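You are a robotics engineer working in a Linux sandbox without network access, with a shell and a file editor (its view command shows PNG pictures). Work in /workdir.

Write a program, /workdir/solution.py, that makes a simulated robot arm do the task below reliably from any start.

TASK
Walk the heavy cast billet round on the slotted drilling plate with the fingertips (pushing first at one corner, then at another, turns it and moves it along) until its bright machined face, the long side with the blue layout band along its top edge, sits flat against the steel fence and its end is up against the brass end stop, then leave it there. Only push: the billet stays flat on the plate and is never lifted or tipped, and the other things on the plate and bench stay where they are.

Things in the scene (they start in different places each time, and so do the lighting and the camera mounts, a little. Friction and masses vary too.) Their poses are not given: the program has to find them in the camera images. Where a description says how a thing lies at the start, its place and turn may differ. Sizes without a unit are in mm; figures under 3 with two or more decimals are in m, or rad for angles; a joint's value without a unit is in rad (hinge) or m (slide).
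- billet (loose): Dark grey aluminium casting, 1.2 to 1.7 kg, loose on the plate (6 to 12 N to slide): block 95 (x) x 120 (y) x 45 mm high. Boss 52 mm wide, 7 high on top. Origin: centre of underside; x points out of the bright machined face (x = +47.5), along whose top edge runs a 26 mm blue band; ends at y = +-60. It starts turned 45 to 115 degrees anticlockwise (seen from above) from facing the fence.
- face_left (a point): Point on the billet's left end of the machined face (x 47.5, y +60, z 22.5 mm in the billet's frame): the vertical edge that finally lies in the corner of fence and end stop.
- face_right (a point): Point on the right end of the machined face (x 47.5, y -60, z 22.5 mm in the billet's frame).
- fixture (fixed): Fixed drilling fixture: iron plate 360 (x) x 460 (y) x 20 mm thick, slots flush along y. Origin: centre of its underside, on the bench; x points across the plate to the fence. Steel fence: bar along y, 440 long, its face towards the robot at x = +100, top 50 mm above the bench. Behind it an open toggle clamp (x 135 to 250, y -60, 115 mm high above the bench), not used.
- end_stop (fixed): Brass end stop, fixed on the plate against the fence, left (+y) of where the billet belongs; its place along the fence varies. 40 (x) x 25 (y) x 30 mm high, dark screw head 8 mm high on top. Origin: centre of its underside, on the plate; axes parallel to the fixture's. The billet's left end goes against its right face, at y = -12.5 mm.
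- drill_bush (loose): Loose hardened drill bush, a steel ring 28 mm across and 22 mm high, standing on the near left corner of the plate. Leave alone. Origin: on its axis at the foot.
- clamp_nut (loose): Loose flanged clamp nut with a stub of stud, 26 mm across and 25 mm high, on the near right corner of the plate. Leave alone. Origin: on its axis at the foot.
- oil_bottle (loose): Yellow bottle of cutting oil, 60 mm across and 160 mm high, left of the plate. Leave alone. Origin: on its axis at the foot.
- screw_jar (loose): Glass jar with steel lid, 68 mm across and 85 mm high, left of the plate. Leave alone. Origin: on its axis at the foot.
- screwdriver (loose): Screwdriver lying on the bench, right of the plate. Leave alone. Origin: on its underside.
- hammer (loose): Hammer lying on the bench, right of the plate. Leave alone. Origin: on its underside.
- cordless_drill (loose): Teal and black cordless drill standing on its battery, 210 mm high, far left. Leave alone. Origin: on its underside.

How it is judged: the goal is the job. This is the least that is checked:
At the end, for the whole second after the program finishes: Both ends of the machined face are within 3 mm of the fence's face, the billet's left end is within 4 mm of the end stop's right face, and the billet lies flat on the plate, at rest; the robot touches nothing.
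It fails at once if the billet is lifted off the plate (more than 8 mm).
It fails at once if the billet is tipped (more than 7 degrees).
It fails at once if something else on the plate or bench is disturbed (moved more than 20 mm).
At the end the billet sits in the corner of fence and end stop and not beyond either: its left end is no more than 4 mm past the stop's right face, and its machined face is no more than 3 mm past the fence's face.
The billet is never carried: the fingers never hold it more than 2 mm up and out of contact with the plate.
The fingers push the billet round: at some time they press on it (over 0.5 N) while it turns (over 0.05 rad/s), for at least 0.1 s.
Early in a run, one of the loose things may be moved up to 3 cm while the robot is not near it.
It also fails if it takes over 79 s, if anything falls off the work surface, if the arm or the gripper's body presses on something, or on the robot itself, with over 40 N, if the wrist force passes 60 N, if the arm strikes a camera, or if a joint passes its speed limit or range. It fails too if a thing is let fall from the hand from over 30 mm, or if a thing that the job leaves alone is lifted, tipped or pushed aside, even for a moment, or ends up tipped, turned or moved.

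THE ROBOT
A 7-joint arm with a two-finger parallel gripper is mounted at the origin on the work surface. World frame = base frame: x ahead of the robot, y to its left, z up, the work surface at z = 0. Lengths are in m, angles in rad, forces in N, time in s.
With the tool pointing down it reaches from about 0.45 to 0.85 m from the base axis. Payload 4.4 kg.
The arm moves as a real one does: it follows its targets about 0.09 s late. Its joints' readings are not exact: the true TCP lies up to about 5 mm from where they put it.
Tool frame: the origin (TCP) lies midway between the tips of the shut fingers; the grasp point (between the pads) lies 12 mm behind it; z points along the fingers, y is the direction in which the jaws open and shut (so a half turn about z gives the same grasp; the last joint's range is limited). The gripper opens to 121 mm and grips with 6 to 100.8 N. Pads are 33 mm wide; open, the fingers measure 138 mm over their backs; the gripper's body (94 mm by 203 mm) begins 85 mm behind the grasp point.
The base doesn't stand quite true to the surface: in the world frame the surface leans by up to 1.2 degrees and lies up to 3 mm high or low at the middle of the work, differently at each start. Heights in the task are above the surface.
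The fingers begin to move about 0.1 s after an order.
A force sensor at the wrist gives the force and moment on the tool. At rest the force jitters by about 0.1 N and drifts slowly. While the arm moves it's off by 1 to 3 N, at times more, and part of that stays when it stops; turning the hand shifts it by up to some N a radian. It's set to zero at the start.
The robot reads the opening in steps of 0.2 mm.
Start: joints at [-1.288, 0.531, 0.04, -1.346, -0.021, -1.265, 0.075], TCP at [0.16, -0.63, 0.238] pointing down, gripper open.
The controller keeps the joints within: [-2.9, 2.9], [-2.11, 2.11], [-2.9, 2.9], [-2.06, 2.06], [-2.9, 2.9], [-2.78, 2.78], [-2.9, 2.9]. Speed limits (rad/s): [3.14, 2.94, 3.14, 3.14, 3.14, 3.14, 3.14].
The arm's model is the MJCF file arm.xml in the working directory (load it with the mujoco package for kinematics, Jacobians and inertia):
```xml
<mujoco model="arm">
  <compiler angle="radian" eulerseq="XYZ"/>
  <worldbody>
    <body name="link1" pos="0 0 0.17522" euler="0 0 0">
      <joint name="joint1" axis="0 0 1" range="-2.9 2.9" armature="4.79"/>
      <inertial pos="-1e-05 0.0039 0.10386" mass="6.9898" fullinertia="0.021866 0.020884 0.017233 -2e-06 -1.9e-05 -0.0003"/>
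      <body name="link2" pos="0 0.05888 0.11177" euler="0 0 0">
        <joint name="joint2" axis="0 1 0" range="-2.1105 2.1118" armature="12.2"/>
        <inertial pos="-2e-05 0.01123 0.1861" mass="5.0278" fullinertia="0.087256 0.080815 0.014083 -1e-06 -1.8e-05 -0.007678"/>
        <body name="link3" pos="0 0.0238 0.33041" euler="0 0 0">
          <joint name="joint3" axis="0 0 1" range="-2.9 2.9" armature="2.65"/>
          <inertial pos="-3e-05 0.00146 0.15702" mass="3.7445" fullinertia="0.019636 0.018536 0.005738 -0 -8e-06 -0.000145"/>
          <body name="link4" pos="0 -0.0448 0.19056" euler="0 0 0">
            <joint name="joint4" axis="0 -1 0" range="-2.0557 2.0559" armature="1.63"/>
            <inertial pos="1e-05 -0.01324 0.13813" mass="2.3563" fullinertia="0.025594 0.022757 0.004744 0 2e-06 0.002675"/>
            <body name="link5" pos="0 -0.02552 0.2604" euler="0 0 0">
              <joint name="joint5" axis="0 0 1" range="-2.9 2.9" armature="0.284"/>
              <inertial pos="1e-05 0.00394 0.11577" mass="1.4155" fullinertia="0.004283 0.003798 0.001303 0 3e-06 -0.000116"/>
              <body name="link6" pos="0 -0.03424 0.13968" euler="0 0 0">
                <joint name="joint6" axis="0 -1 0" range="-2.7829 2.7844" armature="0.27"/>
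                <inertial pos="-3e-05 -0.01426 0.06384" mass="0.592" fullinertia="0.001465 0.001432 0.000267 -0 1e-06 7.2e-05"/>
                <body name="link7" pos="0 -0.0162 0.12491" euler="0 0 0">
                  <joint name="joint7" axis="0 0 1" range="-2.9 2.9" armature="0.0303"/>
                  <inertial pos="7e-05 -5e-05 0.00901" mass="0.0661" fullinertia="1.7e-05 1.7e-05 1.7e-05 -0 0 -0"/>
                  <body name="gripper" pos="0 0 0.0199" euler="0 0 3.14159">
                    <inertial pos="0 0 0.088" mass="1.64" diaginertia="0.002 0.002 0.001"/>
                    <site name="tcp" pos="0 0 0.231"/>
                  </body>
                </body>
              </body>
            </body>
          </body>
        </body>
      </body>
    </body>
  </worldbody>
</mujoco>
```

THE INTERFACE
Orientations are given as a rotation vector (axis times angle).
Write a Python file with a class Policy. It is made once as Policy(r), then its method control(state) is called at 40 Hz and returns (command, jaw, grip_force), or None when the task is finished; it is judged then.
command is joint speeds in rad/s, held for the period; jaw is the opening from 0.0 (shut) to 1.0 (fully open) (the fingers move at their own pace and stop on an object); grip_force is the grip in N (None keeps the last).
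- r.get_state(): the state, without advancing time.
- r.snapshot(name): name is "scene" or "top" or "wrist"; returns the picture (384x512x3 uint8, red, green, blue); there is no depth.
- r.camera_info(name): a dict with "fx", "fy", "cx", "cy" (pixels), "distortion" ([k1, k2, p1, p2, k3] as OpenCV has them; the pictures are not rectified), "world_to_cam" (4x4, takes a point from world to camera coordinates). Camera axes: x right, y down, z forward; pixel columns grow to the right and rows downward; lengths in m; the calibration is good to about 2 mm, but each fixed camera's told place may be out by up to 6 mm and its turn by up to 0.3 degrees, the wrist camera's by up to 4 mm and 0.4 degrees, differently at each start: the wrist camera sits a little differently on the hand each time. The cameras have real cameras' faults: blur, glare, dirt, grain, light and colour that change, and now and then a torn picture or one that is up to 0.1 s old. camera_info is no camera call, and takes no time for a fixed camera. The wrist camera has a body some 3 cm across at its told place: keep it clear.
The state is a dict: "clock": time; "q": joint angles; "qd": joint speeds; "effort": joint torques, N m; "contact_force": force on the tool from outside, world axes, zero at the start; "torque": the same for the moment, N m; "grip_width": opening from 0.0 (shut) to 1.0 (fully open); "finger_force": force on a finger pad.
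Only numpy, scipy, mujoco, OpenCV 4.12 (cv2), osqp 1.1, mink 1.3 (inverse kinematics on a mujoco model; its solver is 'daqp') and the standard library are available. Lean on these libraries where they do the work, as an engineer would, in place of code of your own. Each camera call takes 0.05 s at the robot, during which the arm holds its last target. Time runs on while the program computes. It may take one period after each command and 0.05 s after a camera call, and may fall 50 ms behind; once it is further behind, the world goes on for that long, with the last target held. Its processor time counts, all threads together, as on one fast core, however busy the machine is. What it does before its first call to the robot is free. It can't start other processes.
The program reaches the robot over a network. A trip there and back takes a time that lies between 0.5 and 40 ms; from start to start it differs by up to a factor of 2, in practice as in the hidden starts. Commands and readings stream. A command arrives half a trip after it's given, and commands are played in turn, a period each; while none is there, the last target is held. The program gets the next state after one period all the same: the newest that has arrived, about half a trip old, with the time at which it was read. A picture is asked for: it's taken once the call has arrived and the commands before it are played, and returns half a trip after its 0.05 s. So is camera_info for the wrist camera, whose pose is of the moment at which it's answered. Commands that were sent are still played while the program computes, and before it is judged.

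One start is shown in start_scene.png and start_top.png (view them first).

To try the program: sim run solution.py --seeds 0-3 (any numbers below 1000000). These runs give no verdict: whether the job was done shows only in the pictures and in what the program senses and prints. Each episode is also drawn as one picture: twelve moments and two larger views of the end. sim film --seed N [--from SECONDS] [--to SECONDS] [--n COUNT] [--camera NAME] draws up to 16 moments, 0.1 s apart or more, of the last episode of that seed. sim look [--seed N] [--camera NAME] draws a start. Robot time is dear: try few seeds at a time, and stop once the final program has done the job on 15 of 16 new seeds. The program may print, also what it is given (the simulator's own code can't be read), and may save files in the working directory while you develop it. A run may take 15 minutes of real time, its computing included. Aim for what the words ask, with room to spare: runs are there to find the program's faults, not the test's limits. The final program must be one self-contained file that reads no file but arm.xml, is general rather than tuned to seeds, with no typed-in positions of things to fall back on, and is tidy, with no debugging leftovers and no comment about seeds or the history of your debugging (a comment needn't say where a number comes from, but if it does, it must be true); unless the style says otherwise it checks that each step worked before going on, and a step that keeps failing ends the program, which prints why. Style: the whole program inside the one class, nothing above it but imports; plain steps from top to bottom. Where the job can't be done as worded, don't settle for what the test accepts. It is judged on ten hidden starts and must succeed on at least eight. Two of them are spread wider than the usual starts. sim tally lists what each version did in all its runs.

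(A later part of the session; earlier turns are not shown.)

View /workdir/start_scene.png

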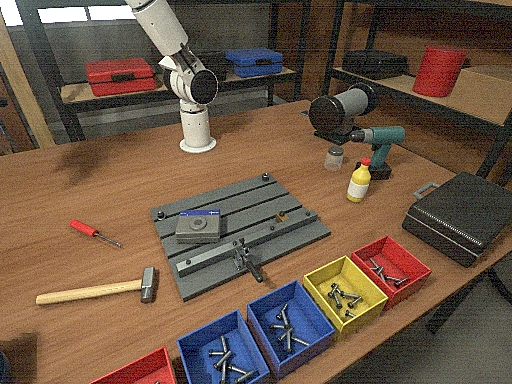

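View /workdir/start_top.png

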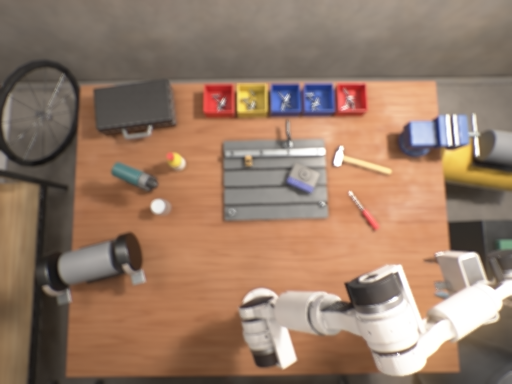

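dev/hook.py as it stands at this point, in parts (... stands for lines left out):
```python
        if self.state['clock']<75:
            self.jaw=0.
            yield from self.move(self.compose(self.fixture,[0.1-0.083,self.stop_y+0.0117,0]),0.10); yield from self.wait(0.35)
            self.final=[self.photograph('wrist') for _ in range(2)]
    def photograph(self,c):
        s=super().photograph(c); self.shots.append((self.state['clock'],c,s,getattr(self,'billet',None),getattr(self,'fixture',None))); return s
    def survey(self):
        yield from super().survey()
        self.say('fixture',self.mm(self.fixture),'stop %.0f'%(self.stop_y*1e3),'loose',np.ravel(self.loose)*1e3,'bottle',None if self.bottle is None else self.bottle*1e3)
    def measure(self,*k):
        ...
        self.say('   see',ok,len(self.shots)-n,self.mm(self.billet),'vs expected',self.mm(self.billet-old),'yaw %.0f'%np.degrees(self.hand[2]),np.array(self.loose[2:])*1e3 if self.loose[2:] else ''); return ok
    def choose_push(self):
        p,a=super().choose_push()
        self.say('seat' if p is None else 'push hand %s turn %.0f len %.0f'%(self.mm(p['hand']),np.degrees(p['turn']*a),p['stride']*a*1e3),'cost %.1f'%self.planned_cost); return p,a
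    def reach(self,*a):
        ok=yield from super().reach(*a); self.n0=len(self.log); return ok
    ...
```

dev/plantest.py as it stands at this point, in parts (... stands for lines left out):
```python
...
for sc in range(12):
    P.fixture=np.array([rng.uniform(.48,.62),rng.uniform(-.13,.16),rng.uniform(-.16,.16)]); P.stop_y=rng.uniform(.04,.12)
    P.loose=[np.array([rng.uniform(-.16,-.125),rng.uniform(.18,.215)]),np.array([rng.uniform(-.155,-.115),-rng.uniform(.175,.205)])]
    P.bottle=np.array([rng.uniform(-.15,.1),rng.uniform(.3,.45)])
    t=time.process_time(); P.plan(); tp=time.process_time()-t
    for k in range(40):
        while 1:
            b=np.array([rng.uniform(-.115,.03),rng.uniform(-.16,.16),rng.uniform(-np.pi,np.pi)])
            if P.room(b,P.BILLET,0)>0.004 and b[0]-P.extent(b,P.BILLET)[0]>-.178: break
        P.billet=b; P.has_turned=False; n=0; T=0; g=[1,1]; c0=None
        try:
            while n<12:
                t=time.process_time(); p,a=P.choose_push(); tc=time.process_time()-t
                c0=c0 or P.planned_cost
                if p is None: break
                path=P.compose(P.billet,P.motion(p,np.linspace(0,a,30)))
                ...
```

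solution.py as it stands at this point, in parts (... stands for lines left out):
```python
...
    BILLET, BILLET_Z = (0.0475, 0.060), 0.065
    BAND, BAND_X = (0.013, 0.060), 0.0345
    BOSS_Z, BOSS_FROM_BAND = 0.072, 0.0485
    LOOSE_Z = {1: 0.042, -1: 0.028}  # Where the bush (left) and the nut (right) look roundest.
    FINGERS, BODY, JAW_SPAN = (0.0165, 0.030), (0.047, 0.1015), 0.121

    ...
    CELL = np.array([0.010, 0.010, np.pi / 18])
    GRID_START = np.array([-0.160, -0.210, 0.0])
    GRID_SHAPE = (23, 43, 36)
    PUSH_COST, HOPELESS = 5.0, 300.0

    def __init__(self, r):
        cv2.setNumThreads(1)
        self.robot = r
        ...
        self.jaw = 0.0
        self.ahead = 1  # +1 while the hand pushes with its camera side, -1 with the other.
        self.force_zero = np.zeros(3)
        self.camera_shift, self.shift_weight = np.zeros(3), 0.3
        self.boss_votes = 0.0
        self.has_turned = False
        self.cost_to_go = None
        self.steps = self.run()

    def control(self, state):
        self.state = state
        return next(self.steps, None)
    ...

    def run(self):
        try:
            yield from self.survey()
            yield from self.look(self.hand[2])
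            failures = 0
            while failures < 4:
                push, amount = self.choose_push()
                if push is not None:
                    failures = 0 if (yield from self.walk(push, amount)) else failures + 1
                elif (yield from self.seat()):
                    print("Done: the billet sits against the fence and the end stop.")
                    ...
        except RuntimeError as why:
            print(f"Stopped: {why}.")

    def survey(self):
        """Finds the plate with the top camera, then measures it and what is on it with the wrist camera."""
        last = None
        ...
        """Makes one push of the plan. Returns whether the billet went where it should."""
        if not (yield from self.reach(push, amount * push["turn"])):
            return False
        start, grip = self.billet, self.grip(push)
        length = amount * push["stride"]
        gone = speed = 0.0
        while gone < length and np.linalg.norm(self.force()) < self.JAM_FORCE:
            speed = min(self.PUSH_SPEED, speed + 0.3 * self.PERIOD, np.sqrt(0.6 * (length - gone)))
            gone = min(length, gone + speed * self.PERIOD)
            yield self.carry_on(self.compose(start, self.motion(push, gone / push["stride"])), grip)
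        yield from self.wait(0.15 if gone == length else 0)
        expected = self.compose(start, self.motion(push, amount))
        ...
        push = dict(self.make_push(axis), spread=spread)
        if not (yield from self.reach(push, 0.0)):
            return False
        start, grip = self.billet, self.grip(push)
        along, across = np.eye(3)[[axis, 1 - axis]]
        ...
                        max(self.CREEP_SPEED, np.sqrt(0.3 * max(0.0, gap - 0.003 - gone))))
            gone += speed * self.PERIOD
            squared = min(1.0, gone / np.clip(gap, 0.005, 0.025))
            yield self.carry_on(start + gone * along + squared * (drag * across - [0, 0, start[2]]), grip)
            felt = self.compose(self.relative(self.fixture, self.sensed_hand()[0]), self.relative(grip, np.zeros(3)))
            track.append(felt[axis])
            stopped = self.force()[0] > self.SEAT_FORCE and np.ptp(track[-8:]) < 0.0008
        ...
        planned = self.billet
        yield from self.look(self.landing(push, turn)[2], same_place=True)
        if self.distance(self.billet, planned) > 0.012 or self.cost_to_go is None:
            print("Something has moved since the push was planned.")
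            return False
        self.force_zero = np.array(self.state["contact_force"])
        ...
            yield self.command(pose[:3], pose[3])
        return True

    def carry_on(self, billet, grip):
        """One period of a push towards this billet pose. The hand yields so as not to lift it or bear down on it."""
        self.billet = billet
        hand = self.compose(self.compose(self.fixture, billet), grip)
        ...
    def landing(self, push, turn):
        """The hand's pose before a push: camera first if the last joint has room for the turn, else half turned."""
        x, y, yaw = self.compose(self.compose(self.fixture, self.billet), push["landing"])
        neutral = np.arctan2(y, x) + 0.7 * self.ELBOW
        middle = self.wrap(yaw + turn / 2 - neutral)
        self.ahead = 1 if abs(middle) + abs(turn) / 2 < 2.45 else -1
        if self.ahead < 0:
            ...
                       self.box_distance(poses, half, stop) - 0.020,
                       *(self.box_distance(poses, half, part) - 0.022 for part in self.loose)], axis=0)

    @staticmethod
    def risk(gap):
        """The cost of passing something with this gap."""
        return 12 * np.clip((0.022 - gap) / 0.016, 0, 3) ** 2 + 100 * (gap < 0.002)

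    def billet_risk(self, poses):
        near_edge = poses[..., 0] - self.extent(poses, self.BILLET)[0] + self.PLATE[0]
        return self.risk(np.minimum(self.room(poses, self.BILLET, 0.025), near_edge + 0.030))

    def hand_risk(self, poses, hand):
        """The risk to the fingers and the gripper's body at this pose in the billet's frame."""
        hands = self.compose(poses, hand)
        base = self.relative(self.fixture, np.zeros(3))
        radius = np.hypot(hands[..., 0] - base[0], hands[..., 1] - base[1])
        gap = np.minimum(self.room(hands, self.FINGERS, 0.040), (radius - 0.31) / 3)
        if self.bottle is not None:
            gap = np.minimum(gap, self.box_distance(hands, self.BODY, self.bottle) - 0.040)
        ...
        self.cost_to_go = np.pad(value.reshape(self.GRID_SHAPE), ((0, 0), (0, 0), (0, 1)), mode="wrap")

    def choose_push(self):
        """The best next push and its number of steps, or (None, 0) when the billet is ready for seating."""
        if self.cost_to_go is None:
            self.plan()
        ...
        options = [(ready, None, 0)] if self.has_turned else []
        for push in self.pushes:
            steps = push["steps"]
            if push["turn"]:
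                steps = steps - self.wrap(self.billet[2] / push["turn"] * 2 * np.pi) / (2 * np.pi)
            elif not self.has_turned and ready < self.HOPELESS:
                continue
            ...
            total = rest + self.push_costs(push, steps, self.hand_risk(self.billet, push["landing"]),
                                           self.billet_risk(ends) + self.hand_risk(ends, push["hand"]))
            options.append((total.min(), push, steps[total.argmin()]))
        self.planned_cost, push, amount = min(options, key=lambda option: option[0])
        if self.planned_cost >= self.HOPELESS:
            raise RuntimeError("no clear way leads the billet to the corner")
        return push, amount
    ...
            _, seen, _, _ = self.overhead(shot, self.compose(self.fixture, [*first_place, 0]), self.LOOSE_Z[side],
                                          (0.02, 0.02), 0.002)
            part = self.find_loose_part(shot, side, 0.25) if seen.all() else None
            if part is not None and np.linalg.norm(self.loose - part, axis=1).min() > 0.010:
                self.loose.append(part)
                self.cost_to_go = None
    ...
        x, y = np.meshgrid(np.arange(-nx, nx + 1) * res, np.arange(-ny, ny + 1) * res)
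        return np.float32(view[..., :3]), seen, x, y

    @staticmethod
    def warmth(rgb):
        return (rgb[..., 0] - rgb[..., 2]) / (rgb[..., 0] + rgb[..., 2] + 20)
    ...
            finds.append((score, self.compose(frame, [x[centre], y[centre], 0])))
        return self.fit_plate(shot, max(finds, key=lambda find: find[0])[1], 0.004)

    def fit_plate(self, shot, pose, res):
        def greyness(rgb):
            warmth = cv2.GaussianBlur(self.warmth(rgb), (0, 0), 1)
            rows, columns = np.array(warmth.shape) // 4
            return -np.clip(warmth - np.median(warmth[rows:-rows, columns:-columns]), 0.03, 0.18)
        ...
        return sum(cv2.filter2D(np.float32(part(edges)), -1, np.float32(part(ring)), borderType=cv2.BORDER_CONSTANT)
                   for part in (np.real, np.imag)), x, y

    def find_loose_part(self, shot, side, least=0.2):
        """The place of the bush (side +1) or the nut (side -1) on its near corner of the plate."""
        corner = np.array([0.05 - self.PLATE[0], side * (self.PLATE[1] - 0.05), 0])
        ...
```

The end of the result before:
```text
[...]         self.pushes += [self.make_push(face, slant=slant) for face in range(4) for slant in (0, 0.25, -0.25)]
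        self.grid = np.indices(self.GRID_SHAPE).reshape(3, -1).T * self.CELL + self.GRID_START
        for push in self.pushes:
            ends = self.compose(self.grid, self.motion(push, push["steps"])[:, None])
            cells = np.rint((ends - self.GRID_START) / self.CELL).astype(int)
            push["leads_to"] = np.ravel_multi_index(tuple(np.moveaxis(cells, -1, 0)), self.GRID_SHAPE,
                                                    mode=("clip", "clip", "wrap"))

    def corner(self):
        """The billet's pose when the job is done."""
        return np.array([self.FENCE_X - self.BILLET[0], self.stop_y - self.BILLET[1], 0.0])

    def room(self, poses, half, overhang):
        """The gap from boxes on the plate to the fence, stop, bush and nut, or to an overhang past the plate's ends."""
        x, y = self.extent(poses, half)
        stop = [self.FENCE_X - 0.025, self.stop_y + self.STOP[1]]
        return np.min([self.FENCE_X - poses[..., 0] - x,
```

```bash
cd /workdir; python - <<'EOF'
s=open('solution.py').read()
def rep(a,b,n=1):
    global s
    assert s.count(a)==n,(a,s.count(a)); s=s.replace(a,b)
def between(a,b,new):
    global s
    i=s.index(a); j=s.index(b,i); s=s[:i]+new+s[j:]
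rep('{1: 0.042, -1: 0.028}  # Where the bush (left) and the nut (right) look roundest.','{1: 0.042, -1: 0.033}  # The top of the bush (left side) and the middle of the nut (right side).')
between('            yield from self.survey()','            failures = 0\n','''            top, rough = self.locate_plate()
            yield from self.survey(top, rough)
''')
between('    def survey(self):','    def walk(','''    def locate_plate(self):
        """Returns a picture from the top camera and the plate's rough pose, once two pictures agree on it."""
        last = None
        for _ in range(8):
            top = self.photograph("top")
            rough, match = self.find_plate(top)
            if match > 0.7 and last is not None and self.distance(rough, last) < 0.004:
                return top, rough
            last = rough
        raise RuntimeError("the top camera does not show the plate")

    def survey(self, top, rough):
        """Measures the plate and what is on it with the wrist camera, from other viewpoints if need be."""
        self.bottle = self.find_bottle(top, rough)
        for offset in ((-0.035, 0), (-0.065, 0.03), (-0.065, -0.03), (-0.095, 0), (-0.015, 0)):
            yield from self.move(self.compose(rough, [*offset, 0]), self.SURVEY_Z)
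            yield from self.wait(0.3)
            first, shot = self.photograph("wrist"), self.photograph("wrist")
            other, _ = self.fit_plate(first, self.fit_plate(first, rough, 0.004)[0], 0.002)
            self.fixture, match = self.fit_plate(shot, other, 0.002)
            self.survey_yaw = self.hand[2]
            self.stop_y = self.find_stop(shot, top, rough)
            band = self.find_band(shot)
            if match < 0.8 or self.distance(self.fixture, other) > 0.001 or self.stop_y is None or band is None:
                continue
            self.boss_votes = 0.0
            self.billet = self.face_forward(shot, self.relative(self.fixture, self.compose(band, [-self.BAND_X, 0, 0])))
            yield from self.look(self.hand[2])
            bush, nut = self.find_loose_part(shot, 1, 0.2), self.find_loose_part(shot, -1, 0.2)
            if bush is not None and nut is not None:
                self.loose = [bush, nut]
                return
        raise RuntimeError("the wrist camera does not show the plate, billet, end stop, bush and nut")

''')
rep('least=0.2):','least):')
rep('''        self.camera_shift, self.shift_weight = np.zeros(3), 0.3
        self.boss_votes = 0.0
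        self.has_turned = False
        self.cost_to_go = None
''','''        self.camera_shift, self.shift_weight = np.zeros(3), 0.3
        self.survey_yaw = self.view_yaw = None  # The hand's yaw when the plate, and the billet, were measured.
        self.fixture = self.billet = self.stop_y = self.bottle = self.cost_to_go = None
        self.loose = []
        self.boss_votes = 0.0
        self.has_turned = False
''')
between('    def room(','    @staticmethod\n    def risk','''    def room(self, poses, half, right_overhang):
        """The gap from boxes on the plate to the fence, stop, bush and nut, and to what may stand beside the plate."""
        x, y = self.extent(poses, half)
        stop_nose = [self.FENCE_X - 0.025, self.stop_y + self.STOP[1]]
        return np.min([self.FENCE_X - poses[..., 0] - x,
                       self.PLATE[1] + self.OVERHANG - poses[..., 1] - y,
                       self.PLATE[1] + right_overhang + poses[..., 1] - y,
                       self.box_distance(poses, half, stop_nose) - 0.020,
                       *(self.box_distance(poses, half, part) - 0.022 for part in self.loose)], axis=0)

''')
rep('''    PUSH_COST, HOPELESS = 5.0, 300.0
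''','''    PUSH_COST, HOPELESS = 5.0, 300.0
    OVERHANG, FINGER_OVERHANG = 0.015, 0.040  # Past the plate's ends; the fingers clear the low tools on the right.
''')
rep('self.room(poses, self.BILLET, 0.025)','self.room(poses, self.BILLET, self.OVERHANG)')
rep('self.room(hands, self.FINGERS, 0.040)','self.room(hands, self.FINGERS, self.FINGER_OVERHANG)')
rep('''    def billet_risk(self, poses):
''','''    def billet_risk(self, poses):
        """The risk of the billet meeting something, or hanging over the plate's edge, at these poses."""
''')
rep('''The risk to the fingers and the gripper's body at this pose in the billet's frame.''','''The risk of a hand, posed like this on the billet, meeting something or coming too near the arm's base.''')
rep('self.planned_cost, push, amount','cost, push, amount'); rep('if self.planned_cost >=','if cost >=')
rep('''        """The best next push and its number of steps, or (None, 0) when the billet is ready for seating."""''','''        """The best next push and its number of steps, or (None, 0) once the billet has been turned and lined up."""''')
rep('''            if push["turn"]:
                steps = steps''','''            if push["turn"]:  # End the turn on an angle of the grid.
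                steps = steps''')
rep('min() > 0.010:','min() > 0.012:')
rep('''            print("Something has moved since the push was planned.")''','''            print("The scene looks different from what was planned for; planning again.")''')
rep('''    def fit_plate(self, shot, pose, res):
''','''    def fit_plate(self, shot, pose, res):
        """Refines the plate's pose from its outline. Returns it and how well it matches."""
''')
rep('''        neutral = np.arctan2(y, x) + 0.7 * self.ELBOW
''','''        neutral = np.arctan2(y, x) + 0.7 * self.ELBOW  # About the hand's yaw with the last joint at zero.
''')
rep('''        """One period of a push towards this billet pose. The hand yields so as not to lift it or bear down on it."""''','''        """One period of a push towards this billet pose. The hand gives way so as not to lift it or bear down."""''')
rep('def carry_on(','def shove('); s=s.replace('self.carry_on(','self.shove(')
rep('def grip(','def stance('); s=s.replace('self.grip(','self.stance(').replace('start, grip =','start, stance =').replace(', grip)',', stance)').replace('relative(grip,','relative(stance,')
open('solution.py','w').write(s)
h=open('dev/hook.py').read()
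h=h.replace(",'cost %.1f'%self.planned_cost","").replace('def survey(self):','def survey(self,*a):').replace('super().survey()','super().survey(*a)')
h=h.replace('''            self.final=[self.photograph('wrist') for _ in range(2)]
''','''            self.final=[self.photograph('wrist') for _ in range(2)]
            yield from self.move(self.hand,0.25); yield from self.move([0.3,-0.6,-1.3],0.25); yield from self.wait(0.3)
            self.photograph('top'); self.photograph('top')
''')
open('dev/hook.py','w').write(h)
t=open('dev/plantest.py').read().replace('c0=c0 or P.planned_cost','pass').replace('rng.uniform(.3,.45)','rng.uniform(.28,.45)').replace('rng.uniform(-.115,.03)','rng.uniform(-.115,.015)')
open('dev/plantest.py','w').write(t)
EOF
awk 'length>120{print FILENAME": "FNR}' solution.py; sed -n '/def room/,$p' solution.py; python dev/plantest.py 1; python dev/plantest.py 2
```

```bash
cd /workdir; cat > dev/jam.py <<'EOF'
Hooked=Policy
class Policy(Hooked):
    rammed=False
    def choose_push(self):
        p,a=super().choose_push()
        if p is None and not self.rammed:
            self.rammed=True; self.say('RAM'); return self.make_push(0),(self.corner()-self.billet)[0]/0.01+5
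        return p,a
EOF
cat solution.py dev/hook.py dev/jam.py > dev/run.py; sim run dev/run.py --seeds 5 | grep -v drawn; cat solution.py dev/hook.py > dev/run.py; sim run dev/run.py --seeds 94,63,28 | grep -v -e drawn -e ' see '
```

```text
    def room(self, poses, half, right_overhang):
        """The gap from boxes on the plate to the fence, stop, bush and nut, and to what may stand beside the plate."""
        x, y = self.extent(poses, half)
        stop_nose = [self.FENCE_X - 0.025, self.stop_y + self.STOP[1]]
        return np.min([self.FENCE_X - poses[..., 0] - x,
                       self.PLATE[1] + self.OVERHANG - poses[..., 1] - y,
                       self.PLATE[1] + right_overhang + poses[..., 1] - y,
                       self.box_distance(poses, half, stop_nose) - 0.020,
                       *(self.box_distance(poses, half, part) - 0.022 for part in self.loose)], axis=0)

    @staticmethod
    def risk(gap):
        """The cost of passing something with this gap."""
        return 12 * np.clip((0.022 - gap) / 0.016, 0, 3) ** 2 + 100 * (gap < 0.002)

    def billet_risk(self, poses):
        """The risk of the billet meeting something, or hanging over the plate's edge, at these poses."""
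        near_edge = poses[..., 0] - self.extent(poses, self.BILLET)[0] + self.PLATE[0]
        return self.risk(np.minimum(self.room(poses, self.BILLET, self.OVERHANG), near_edge + 0.030))

    def hand_risk(self, poses, hand):
        """The risk of a hand, posed like this on the billet, meeting something or coming too near the arm's base."""
        hands = self.compose(poses, hand)
        base = self.relative(self.fixture, np.zeros(3))
        radius = np.hypot(hands[..., 0] - base[0], hands[..., 1] - base[1])
        gap = np.minimum(self.room(hands, self.FINGERS, self.FINGER_OVERHANG), (radius - 0.31) / 3)
        if self.bottle is not None:
            gap = np.minimum(gap, self.box_distance(hands, self.BODY, self.bottle) - 0.040)
        return self.risk(gap)

    def seating_cost(self, poses):
        """The cost of going over to seat() at these billet poses."""
        corner, askew = self.corner(), np.abs(self.wrap(poses[..., 2]))
        to_stop = self.stop_y - poses[..., 1] - self.extent(poses, self.BILLET)[1]
        beside_stop = (poses[..., 0] > corner[0] - self.STOP[0]) & (to_stop > -0.008)
        at_fence = poses * [0, 1, 0] + [corner[0] - 0.02, 0, 0]
        return (np.abs(corner - poses)[..., :2].sum(axis=-1) / self.PUSH_SPEED + 60 * askew ** 2
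                + self.HOPELESS * (askew > 0.23) + self.risk(to_stop + 0.002) * ~beside_stop
                + self.hand_risk(poses, self.make_push(0)["landing"])
                + self.hand_risk(at_fence, self.make_push(1)["landing"]))

    def push_costs(self, push, steps, landing_risk, step_risks):
        """The costs of ending a push after each of its steps."""
        duration = (steps * push["stride"] / self.PUSH_SPEED).reshape(-1, *[1] * np.ndim(landing_risk))
        return 0.35 * np.cumsum(step_risks, axis=0) + (self.PUSH_COST + landing_risk) + duration.astype(np.float32)

    def plan(self):
        """Works out the least cost of finishing from every cell of the grid, by value iteration."""
        billet_risk, costs = self.billet_risk(self.grid), []
        for push in self.pushes:
            step_risks = np.float32(billet_risk + self.hand_risk(self.grid, push["hand"]))[push["leads_to"]]
            landing_risk = np.float32(self.hand_risk(self.grid, push["landing"]))
            costs.append(self.push_costs(push, push["steps"], landing_risk, step_risks))
        value = np.float32(np.minimum(self.seating_cost(self.grid), self.HOPELESS))
        for _ in range(4):
            for push, cost in zip(self.pushes, costs):
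                value = np.minimum(value, (cost + value[push["leads_to"]]).min(axis=0))
        self.cost_to_go = np.pad(value.reshape(self.GRID_SHAPE), ((0, 0), (0, 0), (0, 1)), mode="wrap")

    def choose_push(self):
        """The best next push and its number of steps, or (None, 0) once the billet has been turned and lined up."""
        if self.cost_to_go is None:
            self.plan()
        ready = self.seating_cost(self.billet)
        options = [(ready, None, 0)] if self.has_turned else []
        for push in self.pushes:
            steps = push["steps"]
            if push["turn"]:  # End the turn on an angle of the grid.
                steps = steps - self.wrap(self.billet[2] / push["turn"] * 2 * np.pi) / (2 * np.pi)
            elif not self.has_turned and ready < self.HOPELESS:
                continue
            ends = self.compose(self.billet, self.motion(push, steps))
            cells = (np.c_[ends[:, :2], ends[:, 2] % (2 * np.pi)] - self.GRID_START) / self.CELL
            rest = np.minimum(map_coordinates(self.cost_to_go, cells.T, order=1, mode="nearest"),
                              self.seating_cost(ends))
            total = rest + self.push_costs(push, steps, self.hand_risk(self.billet, push["landing"]),
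                                           self.billet_risk(ends) + self.hand_risk(ends, push["hand"]))
            options.append((total.min(), push, steps[total.argmin()]))
        cost, push, amount = min(options, key=lambda option: option[0])
        if cost >= self.HOPELESS:
            raise RuntimeError("no clear way leads the billet to the corner")
        return push, amount

    # ------------------------------------------------------------------ seeing

    def measure(self, same_place):
        """Updates the billet's pose once two wrist pictures in a row agree on it. Returns whether they did."""
        last = None
        for _ in range(4):
            shot = self.photograph("wrist")
            pose = self.find_billet(shot)
            if pose is not None and last is not None and self.distance(pose, last) < 0.0015:
                break
            last = pose
        else:
            return False
        before, self.billet = self.billet, self.face_forward(shot, pose)
        self.watch_loose_parts(shot)
        if same_place:
            self.calibrate(before)
        self.view_yaw = self.hand[2]
        return True

    def calibrate(self, before):
        """Learns how far the wrist camera is off its told place, from one billet pose seen at two turns of the hand."""
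        drift = self.compose(self.fixture, self.billet) - self.compose(self.fixture, before)
        swing = np.exp(1j * self.hand[2]) - np.exp(1j * self.view_yaw)
        if np.hypot(*drift[:2]) > 0.002 + 0.006 * abs(swing) or abs(self.wrap(drift[2])) > 0.015:
            return
        self.shift_weight += abs(swing) ** 2
        error = np.conj(swing) * complex(*drift[:2]) / self.shift_weight
        error = np.array([error.real, error.imag, 0])
        self.camera_shift += error
        billet = self.compose(self.fixture, self.billet) - self.compose([0, 0, self.hand[2]], error) * [1, 1, 0]
        self.fixture = self.fixture - self.compose([0, 0, self.survey_yaw], error) * [1, 1, 0]
        self.billet = self.relative(self.fixture, billet)

    def watch_loose_parts(self, shot):
        """Adds an obstacle, and drops the plan, if the bush or the nut has clearly gone to a new place."""
        for side, first_place in zip((1, -1), self.loose):
            _, seen, _, _ = self.overhead(shot, self.compose(self.fixture, [*first_place, 0]), self.LOOSE_Z[side],
                                          (0.02, 0.02), 0.002)
            part = self.find_loose_part(shot, side, 0.25) if seen.all() else None
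            if part is not None and np.linalg.norm(self.loose - part, axis=1).min() > 0.012:
                self.loose.append(part)
                self.cost_to_go = None

    def photograph(self, camera):
        """A picture, with a fourth channel that is zero where the gripper hides the scene, and its calibration."""
        picture, info = self.robot.snapshot(camera), dict(self.robot.camera_info(camera))
        view = np.full(picture.shape[:2], 255, np.uint8)
        if camera == "wrist":
            view[262:] = 0
            for gap in np.array([-1, 1]) * self.state["grip_width"]:
                outline = [(240 + 84 * gap + edge * 19, 200) for edge in (-1, 1)]
                outline += [(234 + 122 * gap + edge * 38, 262) for edge in (1, -1)]
                cv2.fillConvexPoly(view, np.int32(outline), 0)
            shift = np.eye(4)
            shift[:2, 3] = self.compose([0, 0, self.hand[2]], self.camera_shift)[:2]
            info["world_to_cam"] = info["world_to_cam"] @ shift
        return np.dstack([picture, view]), info

    def overhead(self, shot, frame, z, half, res):
        """Redraws the level z around a pose as seen from straight above: colours, seen or not, x, y."""
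        picture, info = shot
        nx, ny = (round(h / res) for h in half)
        c, s = np.cos(frame[2]) * res, np.sin(frame[2]) * res
        x0, y0, _ = self.compose(frame, [-nx * res, -ny * res, 0])
        to_ray = np.asarray(info["world_to_cam"])[:3] @ [[c, -s, x0], [s, c, y0], [0, 0, z], [0, 0, 1]]
        lens = np.array([[info["fx"], 0, info["cx"]], [0, info["fy"], info["cy"]], [0, 0, 1]])
        u, v = cv2.initUndistortRectifyMap(lens, np.asarray(info["distortion"], float), np.eye(3),
                                           np.linalg.inv(to_ray), (2 * nx + 1, 2 * ny + 1), cv2.CV_32FC1)
        view = cv2.remap(picture, u, v, cv2.INTER_LINEAR)
        seen = cv2.erode(np.uint8(view[..., 3] == 255), np.ones((7, 7)))
        x, y = np.meshgrid(np.arange(-nx, nx + 1) * res, np.arange(-ny, ny + 1) * res)
        return np.float32(view[..., :3]), seen, x, y

    @staticmethod
    def warmth(rgb):
        return (rgb[..., 0] - rgb[..., 2]) / (rgb[..., 0] + rgb[..., 2] + 20)

    @staticmethod
    def blueness(rgb):
        return (rgb[..., 2] - rgb[..., 1] - np.abs(rgb[..., 1] - rgb[..., 0]) / 2) / (rgb[..., 2] + 20)

    @staticmethod
    def yellowness(rgb):
        return (rgb[..., :2].min(axis=-1) - rgb[..., 2]) / (rgb[..., 0] + 20)

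    def fit_rectangle(self, shot, colour, pose, z, half, rim, res):
        """Refines the pose of a rectangle that stands out in a colour. Returns it and how well it matches."""
        rgb, seen, x, y = self.overhead(shot, pose, z, np.add(half, rim), res)
        model = np.clip((half[0] - np.abs(x)) / res + 0.5, 0, 1) * np.clip((half[1] - np.abs(y)) / res + 0.5, 0, 1)
        until = (cv2.TERM_CRITERIA_COUNT | cv2.TERM_CRITERIA_EPS, 25, 1e-5)
        try:
            match, warp = cv2.findTransformECC(np.float32(model), colour(rgb), np.eye(2, 3, dtype=np.float32),
                                               cv2.MOTION_EUCLIDEAN, until, seen, 5)
        except cv2.error:
            return pose, 0.0
        centre = np.array(x.shape[::-1]) // 2
        shift = (warp @ [*centre, 1] - centre) * res
        return self.compose(pose, [*shift, np.arctan2(warp[1, 0], warp[0, 0])]), match

    def find_plate(self, shot):
        """Searches the bench in front of the robot for the grey plate on the warm wood."""
        res = 0.008
        model = np.pad(np.zeros([round(h / res - 0.5) * 2 + 1 for h in self.PLATE[::-1]], np.float32), 5,
                       constant_values=1)
        finds = []
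        for yaw in np.radians(np.arange(-35, 36, 5)):
            frame = [0.6, 0, yaw]
            rgb, _, x, y = self.overhead(shot, frame, self.PLATE_Z, (0.45, 0.55), res)
            scores = cv2.matchTemplate(np.clip(self.warmth(rgb), -0.05, 0.3), model, cv2.TM_CCOEFF_NORMED)
            _, score, _, corner = cv2.minMaxLoc(scores)
            centre = tuple(np.add(corner[::-1], np.array(model.shape) // 2))
            finds.append((score, self.compose(frame, [x[centre], y[centre], 0])))
        return self.fit_plate(shot, max(finds, key=lambda find: find[0])[1], 0.004)

    def fit_plate(self, shot, pose, res):
        """Refines the plate's pose from its outline. Returns it and how well it matches."""
        def greyness(rgb):
            warmth = cv2.GaussianBlur(self.warmth(rgb), (0, 0), 1)
            rows, columns = np.array(warmth.shape) // 4
            return -np.clip(warmth - np.median(warmth[rows:-rows, columns:-columns]), 0.03, 0.18)

        return self.fit_rectangle(shot, greyness, pose, self.PLATE_Z, self.PLATE, 0.03, res)

    def find_stop(self, shot, top, top_fixture):
        """The y of the end stop's right face: found by its brass in both cameras, then centred on its screw head."""
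        flanked = np.r_[np.full(12, -1 / 24), np.full(25, 1 / 25), np.full(12, -1 / 24)]
        stop_x, brass = self.FENCE_X - self.STOP[0], 0
        for view, fixture in ((shot, self.fixture), (top, top_fixture)):
            rgb, _, _, y = self.overhead(view, self.compose(fixture, [stop_x, 0, 0]), self.STOP_Z, (0.016, 0.21), 0.001)
            brass = brass + np.convolve(self.yellowness(rgb).mean(axis=1), flanked, "valid")
        if brass.max() < 0.05:
            return None
        centre = y[len(flanked) // 2 + brass.argmax(), 0]
        score, x, y = self.roundness(shot, self.compose(self.fixture, [stop_x, centre, 0]), self.STOP_Z + 0.006,
                                     (0.025, 0.035), (0.006, 0.010), 0.001)
        best = np.argmax(score * (np.abs(x) < 0.008) * (np.abs(y) < 0.018))
        return centre + (y.flat[best] if score.flat[best] > 0.25 else 0.0) - self.STOP[1]

    def find_bottle(self, shot, fixture):
        """The oil bottle's place, if it stands near enough to the plate for the gripper's body to meet it."""
        beside = np.array([0, self.PLATE[1] + 0.11, 0])
        rgb, _, x, y = self.overhead(shot, self.compose(fixture, beside), 0.10, (0.28, 0.11), 0.004)
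        yellow = cv2.GaussianBlur(self.yellowness(rgb), (0, 0), 2)
        yellow -= np.median(yellow)
        if yellow.max() < 0.12:
            return None
        blob = yellow > 0.6 * yellow.max()
        return beside[:2] + [np.median(x[blob]), np.median(y[blob])]

    def roundness(self, shot, frame, z, half, radii, res):
        """How clearly each point is ringed by edges, between two radii: score, x, y."""
        rgb, seen, x, y = self.overhead(shot, frame, z, half, res)
        grey = cv2.GaussianBlur(np.log(rgb.mean(axis=2) + 20), (0, 0), 0.8)
        slope = cv2.Sobel(grey, cv2.CV_32F, 1, 0) + 1j * cv2.Sobel(grey, cv2.CV_32F, 0, 1)
        edges = seen * slope ** 2 / (np.abs(slope) ** 2 + 0.15 ** 2)
        span = np.arange(-round(radii[1] / res), round(radii[1] / res) + 1) * res
        offset = span + 1j * span[:, None]
        ring = np.exp(2j * np.angle(offset)) * (np.abs(offset) >= radii[0]) * (np.abs(offset) <= radii[1])
        ring /= np.abs(ring).sum()
        return sum(cv2.filter2D(np.float32(part(edges)), -1, np.float32(part(ring)), borderType=cv2.BORDER_CONSTANT)
                   for part in (np.real, np.imag)), x, y

    def find_loose_part(self, shot, side, least):
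        """The place of the bush (side +1) or the nut (side -1) on its near corner of the plate."""
        corner = np.array([0.05 - self.PLATE[0], side * (self.PLATE[1] - 0.05), 0])
        score, x, y = self.roundness(shot, self.compose(self.fixture, corner), self.LOOSE_Z[side], (0.075, 0.075),
                                     (0.004, 0.016), 0.0015)
        places = np.array([corner[0] + x, corner[1] + y])
        possible = ((-places[0] < self.PLATE[0] - 0.004) & (side * places[1] < self.PLATE[1] - 0.004)
                    & (self.box_distance(self.billet, self.BILLET, places) > 0.012) & (np.hypot(x, y) < 0.065))
        best = np.argmax(score * possible)
        return places.reshape(2, -1)[:, best] if score.flat[best] > least else None

    def find_band(self, shot):
        """The rough world pose of the blue band, up to a half turn, searched for on this side of the fence."""
        frame, res = self.compose(self.fixture, [-0.05, 0, 0]), 0.002
        rgb, seen, x, y = self.overhead(shot, frame, self.BILLET_Z, (0.16, 0.26), res)
        blue = cv2.blur(self.blueness(rgb) * seen, (5, 5))
        if blue.max() < 0.06:
            return None
        _, labels, stats, _ = cv2.connectedComponentsWithStats(np.uint8(blue > 0.5 * blue.max()))
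        blob = labels == 1 + np.argmax(stats[1:, cv2.CC_STAT_AREA])
        points = np.c_[x[blob], y[blob]]
        if len(points) * res ** 2 < self.BAND[0] * self.BAND[1]:
            return None
        across = np.linalg.eigh(np.cov(points.T))[1][:, 0]
        return self.compose(frame, [*points.mean(axis=0), np.arctan2(across[1], across[0])])

    def find_billet(self, shot):
        """The billet's pose from its band, taking the half turn nearer to the expected pose."""
        def paint(rgb):
            blue = self.blueness(rgb)
            return np.clip(blue / max(float(np.percentile(blue, 80)), 0.05), 0.25, 0.75)

        expected = self.compose(self.fixture, self.billet)
        band = self.find_band(shot)
        if band is None:
            return None
        band[2] = expected[2] + self.wrap(2 * (band[2] - expected[2])) / 2
        band, match = self.fit_rectangle(shot, paint, band, self.BILLET_Z, self.BAND, 0.012, 0.001)
        _, seen, _, _ = self.overhead(shot, band, self.BILLET_Z, self.BAND, 0.001)
        if match < 0.85 or seen.mean() < 0.8:
            return None
        return self.relative(self.fixture, self.compose(band, [-self.BAND_X, 0, 0]))

    def face_forward(self, shot, pose):
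        """Turns the pose half round the band if the pictures so far put the boss on the band's other side."""
        band = self.compose(self.compose(self.fixture, pose), [self.BAND_X, 0, 0])
        score, x, y = self.roundness(shot, band, self.BOSS_Z, (0.085, 0.04), (0.010, 0.030), 0.001)
        behind, before = (score[np.hypot(x + side * self.BOSS_FROM_BAND, y) < 0.005].max() for side in (1, -1))
        self.boss_votes += behind - before
        if self.boss_votes < 0:
            self.boss_votes, pose = -self.boss_votes, self.compose(pose, [2 * self.BAND_X, 0, np.pi])
        return np.array([*pose[:2], self.wrap(pose[2])])

    # ------------------------------------------------------------------ plane geometry

    @staticmethod
    def wrap(angle):
        return (angle + np.pi) % (2 * np.pi) - np.pi

    @staticmethod
    def compose(frame, pose):
        """A pose given in a frame, seen from outside that frame."""
        (x, y, a), (u, v, b) = (np.moveaxis(np.asarray(p, float), -1, 0) for p in (frame, pose))
        c, s = np.cos(a), np.sin(a)
        return np.stack([x + c * u - s * v, y + s * u + c * v, a + b], axis=-1)

    def relative(self, frame, pose):
        """A pose seen from a frame."""
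        return self.compose(np.multiply(frame, [0, 0, -1]), pose - np.multiply(frame, [1, 1, 0]))

    def distance(self, a, b):
        """About how far the billet's corners move between two poses."""
        return np.hypot(*(a - b)[:2]) + np.hypot(*self.BILLET) * abs(self.wrap(a[2] - b[2]))

    @staticmethod
    def extent(poses, half):
        """How far turned boxes reach from their centres along x and along y."""
        c, s = np.abs(np.cos(poses[..., 2])), np.abs(np.sin(poses[..., 2]))
        return c * half[0] + s * half[1], s * half[0] + c * half[1]

    @staticmethod
    def box_distance(poses, half, point):
        """The distance from turned boxes to a point; zero if it is inside."""
        c, s = np.cos(poses[..., 2]), np.sin(poses[..., 2])
        x, y = point[0] - poses[..., 0], point[1] - poses[..., 1]
        return np.hypot(np.maximum(np.abs(c * x + s * y) - half[0], 0), np.maximum(np.abs(c * y - s * x) - half[1], 0))
init 0.43356404299999984
hard 3 [-51.9 153.8 166.2] fix [551.7 145.6  -6.5] stop 116 gaps [ 22.8 -23.1] cost None start gap 22
hard 12 [-52.3 126.3 -27.8] fix [551.7 145.6  -6.5] stop 116 gaps [18.8  3.7] cost None start gap 43
hard 7 [-27.7 110.4 158. ] fix [551.7 145.6  -6.5] stop 116 gaps [15.  22.8] cost None start gap 21
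hard 8 [-54.8 123.  -66. ] fix [551.7 145.6  -6.5] stop 116 gaps [3.3 2.9] cost None start gap 34
hard 12 [-25.1 106.6 -51.3] fix [551.7 145.6  -6.5] stop 116 gaps [9.6 3.8] cost None start gap 12
hard 2 [  10.6  157.6 -164.7] fix [502.7  78.9  -1.9] stop 63 gaps [13.3 -2.8] cost None start gap 16
hard 4 [-32.9 153.9  83.5] fix [502.7  78.9  -1.9] stop 63 gaps [ 4.1 -3.8] cost None start gap 15
hard 3 [  11.5  132.2 -127.1] fix [502.7  78.9  -1.9] stop 63 gaps [4.9 7.6] cost None start gap 5
hard 4 [ 14.9  32.3 -37.4] fix [546.   69.5  -3. ] stop 114 gaps [ 1.1 34.2] cost None start gap 11
hard 2 [-18.  146.9 -97.3] fix [546.   69.5  -3. ] stop 114 gaps [16.1  2.1] cost None start gap 15
hard 3 [-22.6 159.9 -98.4] fix [546.   69.5  -3. ] stop 114 gaps [16.6 -9. ] cost None start gap 21
hard 3 [  11.8   24.2 -136.7] fix [499.3 140.2   5.3] stop 56 gaps [9.7 2.9] cost None start gap 9
hard 2 [ -1.1 153.6  41.5] fix [536.7 117.4  -6.4] stop 44 gaps [26.1 -2.7] cost None start gap 15
hard 6 [ -8.5 141.8 168.8] fix [613.4  49.9  -3.7] stop 108 gaps [6.1 7.8] cost None start gap 19
hard 3 [-90.8 101.2 115.1] fix [499.3 -85.9   7.8] stop 42 gaps [28.3  3.1] cost None start gap 43
hard 12 [-98.4 128.4 121.7] fix [499.3 -85.9   7.8] stop 42 gaps [0.8 3.1] cost None start gap 14
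hard 4 [ -20.3  112.4 -160.5] fix [527.2 124.8  -4.4] stop 64 gaps [16.1  3.1] cost None start gap 11
hard 12 [  -8.5  154.6 -159.8] fix [521.6   1.2  -2.2] stop 73 gaps [10.3  0.5] cost None start gap 15
hard 2 [  -3.3  153.1 -122.6] fix [521.6   1.2  -2.2] stop 73 gaps [  8.3 -17.9] cost None start gap 20
hard 6 [  2.6 156.7 -22.9] fix [ 586.4 -108.1   -1.3] stop 105 gaps [ 7.  -9.5] cost None start gap 14
hard 7 [ -1.4 149.2 -17.8] fix [ 586.4 -108.1   -1.3] stop 105 gaps [6.1 3.7] cost None start gap 15
plan 0.7518454069999976 choose 0.023179478000002973 [  0 183 205  71   9   3   2   2   1   0   0   0   4] time pct [13.3 20.1 43.7] gaps [[ 5.1 12.2 28.3]
 [-3.  11.3 26.3]]
init 0.3870720879999998
hard 3 [ -0.5 134.6 -88. ] fix [516.6 -43.4   5.8] stop 47 gaps [ 4.3 14. ] cost None start gap 12
hard 4 [-92.3 106.8   4.2] fix [608.3 -14.2   0.4] stop 66 gaps [ 4.8 12.9] cost None start gap 4
hard 5 [-60.3 137.6 158.3] fix [608.3 -14.2   0.4] stop 66 gaps [3.8 1.6] cost None start gap 10
hard 3 [  2.7 146.1 -35.1] fix [482.3 -56.7  -0.5] stop 63 gaps [10.9  1.2] cost None start gap 23
hard 2 [  9.6 148.6  34.4] fix [482.3 -56.7  -0.5] stop 63 gaps [7.4 2.3] cost None start gap 17
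hard 4 [-66.3 158.2 -52.3] fix [526.8 -34.5  -7.6] stop 85 gaps [3.9 8.3] cost None start gap 9
hard 3 [  9.3 138.6 128.5] fix [526.8 -34.5  -7.6] stop 85 gaps [ 9.1 -3.3] cost None start gap 6
hard 4 [-18.5 132.6  -8.1] fix [526.8 -34.5  -7.6] stop 85 gaps [23.4 -4.3] cost None start gap 30
hard 6 [-79.9 159.7 -25. ] fix [530.6  49.9   8.8] stop 116 gaps [  3.1 -16.9] cost None start gap 11
hard 4 [-23.7 139.6 163.1] fix [530.6  49.9   8.8] stop 116 gaps [4.8 8.2] cost None start gap 30
hard 4 [-67.4 154.5 154.7] fix [530.6  49.9   8.8] stop 116 gaps [4.8 7.6] cost None start gap 16
hard 6 [ -20.1  153.1 -168.2] fix [605.1 -15.8   4.3] stop 71 gaps [11.3 11.1] cost None start gap 22
hard 4 [-44.3 144.  147.9] fix [490.7  19.7  -7.7] stop 41 gaps [27.2  3.4] cost None start gap 25
hard 3 [-45.5 151.5 -53.9] fix [540.5 142.3  -4.5] stop 88 gaps [ 11.6 -21.7] cost None start gap 17
hard 12 [-12.5 136.6   7.3] fix [540.5 142.3  -4.5] stop 88 gaps [5.7 1.8] cost None start gap 15
hard 3 [-58.1 141.  153.2] fix [540.5 142.3  -4.5] stop 88 gaps [ 18.4 -11.1] cost None start gap 28
hard 3 [-47.8 150.5 138.1] fix [540.5 142.3  -4.5] stop 88 gaps [ 22.2 -14.2] cost None start gap 18
plan 0.7291974610000054 choose 0.02255944699999901 [  0 165 235  63  11   3   2   0   0   0   0   0   1] time pct [13.4 19.9 30. ] gaps [[ 4.8 12.8 26.2]
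 [-3.5 12.2 24.7]]
```

```text
seed 5: ran (35.65 s, 0.68 s of it while the program computed)
  peaks (forces smoothed over 0.04 s; joint_speed as a share of its limit): {'wrist_N': 39.99, 'joint_speed': 0.75}
  printed:
      3.8    see True 2 [-58.2  28.3  61.9] vs expected [-0.7  0.9  0.1] yaw -4 
      3.8 fixture [605.3  25.8  -4. ] stop 66 loose [-140.5  208.5 -137.5 -195. ] bottle [-176.  376.]
      3.8 push hand [ 13.5  76.5 -90. ] turn -62 len 118
      5.2    see True 2 [-59.1  27.8  61.8] vs expected [-0.9 -0.5 -0. ] yaw -32 
      8.7    F med [ 2.5 -0.6 -0.7] last [ 2.2 -2.   1.7] max 8.9 z 40.1 ahead 1 cmd-corner [-77.3 -35.   -0. ]
      9.9    see True 2 [-24.2 -30.8  -0.3] vs expected [ 0.5 -1.3 -0.3] yaw -94 
      9.9 seat
      9.9 RAM
     11.4    see True 2 [-21.7 -31.   -0.2] vs expected [ 2.6 -0.2  0.1] yaw -4 
     14.2    F med [2.9 0.4 1. ] last [16.8 -0.4 -8.7] max 20.8 z 40.3 ahead 1 cmd-corner [ 10.2 -36.8  -0.2]
     15.4    see True 2 [ 52.2 -31.4  -0.1] vs expected [-10.5  -0.1   0.1] yaw -4 
    The billet jammed or strayed in a push.
     15.4 seat
     15.9    see True 2 [ 52.2 -31.5  -0.2] vs expected [ 0.  -0.1 -0. ] yaw -4 
     18.0    F med [10.6 -0.3 -5.1] last [18.  -0.4 -5.7] max 18.9 z 41.1 ahead 1 cmd-corner [  5.6 -37.    0. ]
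     19.2    see True 2 [ 52.2 -31.4  -0.1] vs expected [-5.9  0.  -0.1] yaw -4 
     20.7    see True 2 [ 51.9 -31.4  -0. ] vs expected [-0.3  0.1  0.1] yaw 86 
     24.0    F med [ 3.2 -1.4 -0.3] last [17.8 -1.7  3.3] max 18.2 z 40.2 ahead 1 cmd-corner [1.4 8.7 0. ]
     25.2    see True 2 [51.7  7.  -0.3] vs expected [-2.3 -7.3 -0.3] yaw 86 
     26.7    see True 2 [52.2  6.3 -0.4] vs expected [ 0.6 -0.7 -0.1] yaw -4 
     28.8    F med [ 9.9  0.9 -5.1] last [17.2  1.4 -5.9] max 18.2 z 41.0 ahead 1 cmd-corner [5.3 1.8 0. ]
     30.0    see True 2 [52.3  6.6 -0.1] vs expected [-5.5 -0.7 -0.1] yaw -4 
    Done: the billet sits against the fence and the end stop.
     30.0 END shift [ 2.4 -2.2  0. ] nloose 2 err [-0.2  1.1 -0.1]
    data/r_1799218960_27.pkl
1 run
seed 94: ran (35.16 s, 0.64 s of it while the program computed)
  peaks (forces smoothed over 0.04 s; joint_speed as a share of its limit): {'wrist_N': 19.42, 'joint_speed': 0.74}
  printed:
      3.9 fixture [562.6  60.1  -8.3] stop 58 loose [-125.5  183.  -134.5 -202.5] bottle [  0. 292.]
      3.9 push hand [-13.5  76.5 -90. ] turn 55 len 165
     10.6    F med [1.8 0.2 1.3] last [ 2.   1.3 -0.5] max 4.4 z 40.0 ahead 1 cmd-corner [-154.7  -22.6    9.9]
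     11.8 seat
     17.7    F med [ 2.5 -0.1 -2.4] last [17.5  0.7 -5.3] max 18.3 z 41.6 ahead 1 cmd-corner [  4.2 -23.4   0. ]
     23.5    F med [ 2.9 -1.5  0. ] last [17.8 -2.8  3. ] max 18.3 z 39.8 ahead 1 cmd-corner [-0.   8.6  0. ]
     28.3    F med [ 9.7  1.2 -4.9] last [17.2  2.1 -5.5] max 18.2 z 41.0 ahead 1 cmd-corner [4.1 1.2 0. ]
    Done: the billet sits against the fence and the end stop.
     29.5 END shift [-0.6 -0.6  0. ] nloose 2 err [-1.7  0.5 -0. ]
    data/r_1799218989_321.pkl
seed 63: ran (38.07 s, 0.72 s of it while the program computed)
  peaks (forces smoothed over 0.04 s; joint_speed as a share of its limit): {'wrist_N': 19.87, 'joint_speed': 0.75}
  printed:
      3.9 fixture [513.1 115.4  -0.1] stop 53 loose [-149.5  192.  -142.  -213. ] bottle [ 72. 300.]
      3.9 push hand [-13.5  76.5 -90. ] turn 46 len 88
      9.8    F med [ 1.9 -0.4  0.7] last [ 2.   0.7 -0.7] max 4.9 z 40.1 ahead 1 cmd-corner [-130.1   30.6    0.1]
     10.9 push hand [-15.3  76.5 -90. ] turn 0 len 50
     14.1    F med [ 2.6  0.8 -1.5] last [ 1.3  0.6 -0.9] max 5.6 z 40.2 ahead 1 cmd-corner [-118.5  -18.8    0.1]
     15.2 seat
     20.7    F med [2.6 0.2 1. ] last [17.9  0.  -5. ] max 18.6 z 40.8 ahead 1 cmd-corner [  4.8 -20.4   0. ]
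     26.4    F med [ 3.6 -2.1  0.7] last [18.  -3.3  3.7] max 18.6 z 39.5 ahead 1 cmd-corner [0.6 7.5 0. ]
     31.1    F med [ 9.9  1.5 -4.9] last [17.7  2.7 -5.1] max 18.6 z 41.0 ahead 1 cmd-corner [5.3 0.4 0. ]
    Done: the billet sits against the fence and the end stop.
     32.3 END shift [-0.   1.2  0. ] nloose 2 err [-1.2 -0.3  0.1]
    data/r_1799218999_143.pkl
seed 28: ran (39.49 s, 0.67 s of it while the program computed)
  peaks (forces smoothed over 0.04 s; joint_speed as a share of its limit): {'wrist_N': 20.15, 'joint_speed': 0.76}
  printed:
      3.6 fixture [565.5 -77.7  -8.3] stop 64 loose [-125.5  181.5 -149.5 -196.5] bottle [-224.  432.]
      3.6 push hand [  64.   26. -180.] turn 70 len 136
     10.4    F med [ 2.9 -0.2 -2.3] last [ 2.7  1.4 -3. ] max 5.0 z 40.6 ahead -1 cmd-corner [-105.2  -10.2  -60.2]
     12.1 push hand [-64. -26.   0.] turn 60 len 117
     16.1    F med [ 3.2 -0.5 -0.9] last [ 3.1  0.3 -3.7] max 6.2 z 40.3 ahead 1 cmd-corner [-47.6 -44.1   0.1]
     17.4 seat
     20.9    F med [ 4.1  0.  -3.1] last [17.3  0.3 -5.2] max 18.1 z 41.3 ahead 1 cmd-corner [  4.  -46.3   0. ]
     27.6    F med [ 4.4 -3.7  0.1] last [17.6 -3.7  4.2] max 18.5 z 39.8 ahead -1 cmd-corner [0.9 9.  0. ]
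     33.0    F med [10.2  0.8 -4.9] last [17.7  1.6 -5.4] max 18.5 z 41.0 ahead 1 cmd-corner [4.8 2.9 0. ]
    Done: the billet sits against the fence and the end stop.
     34.1 END shift [2.3 0.5 0. ] nloose 2 err [-1.1  1.9  0. ]
    data/r_1799219000_156.pkl
3 run
```

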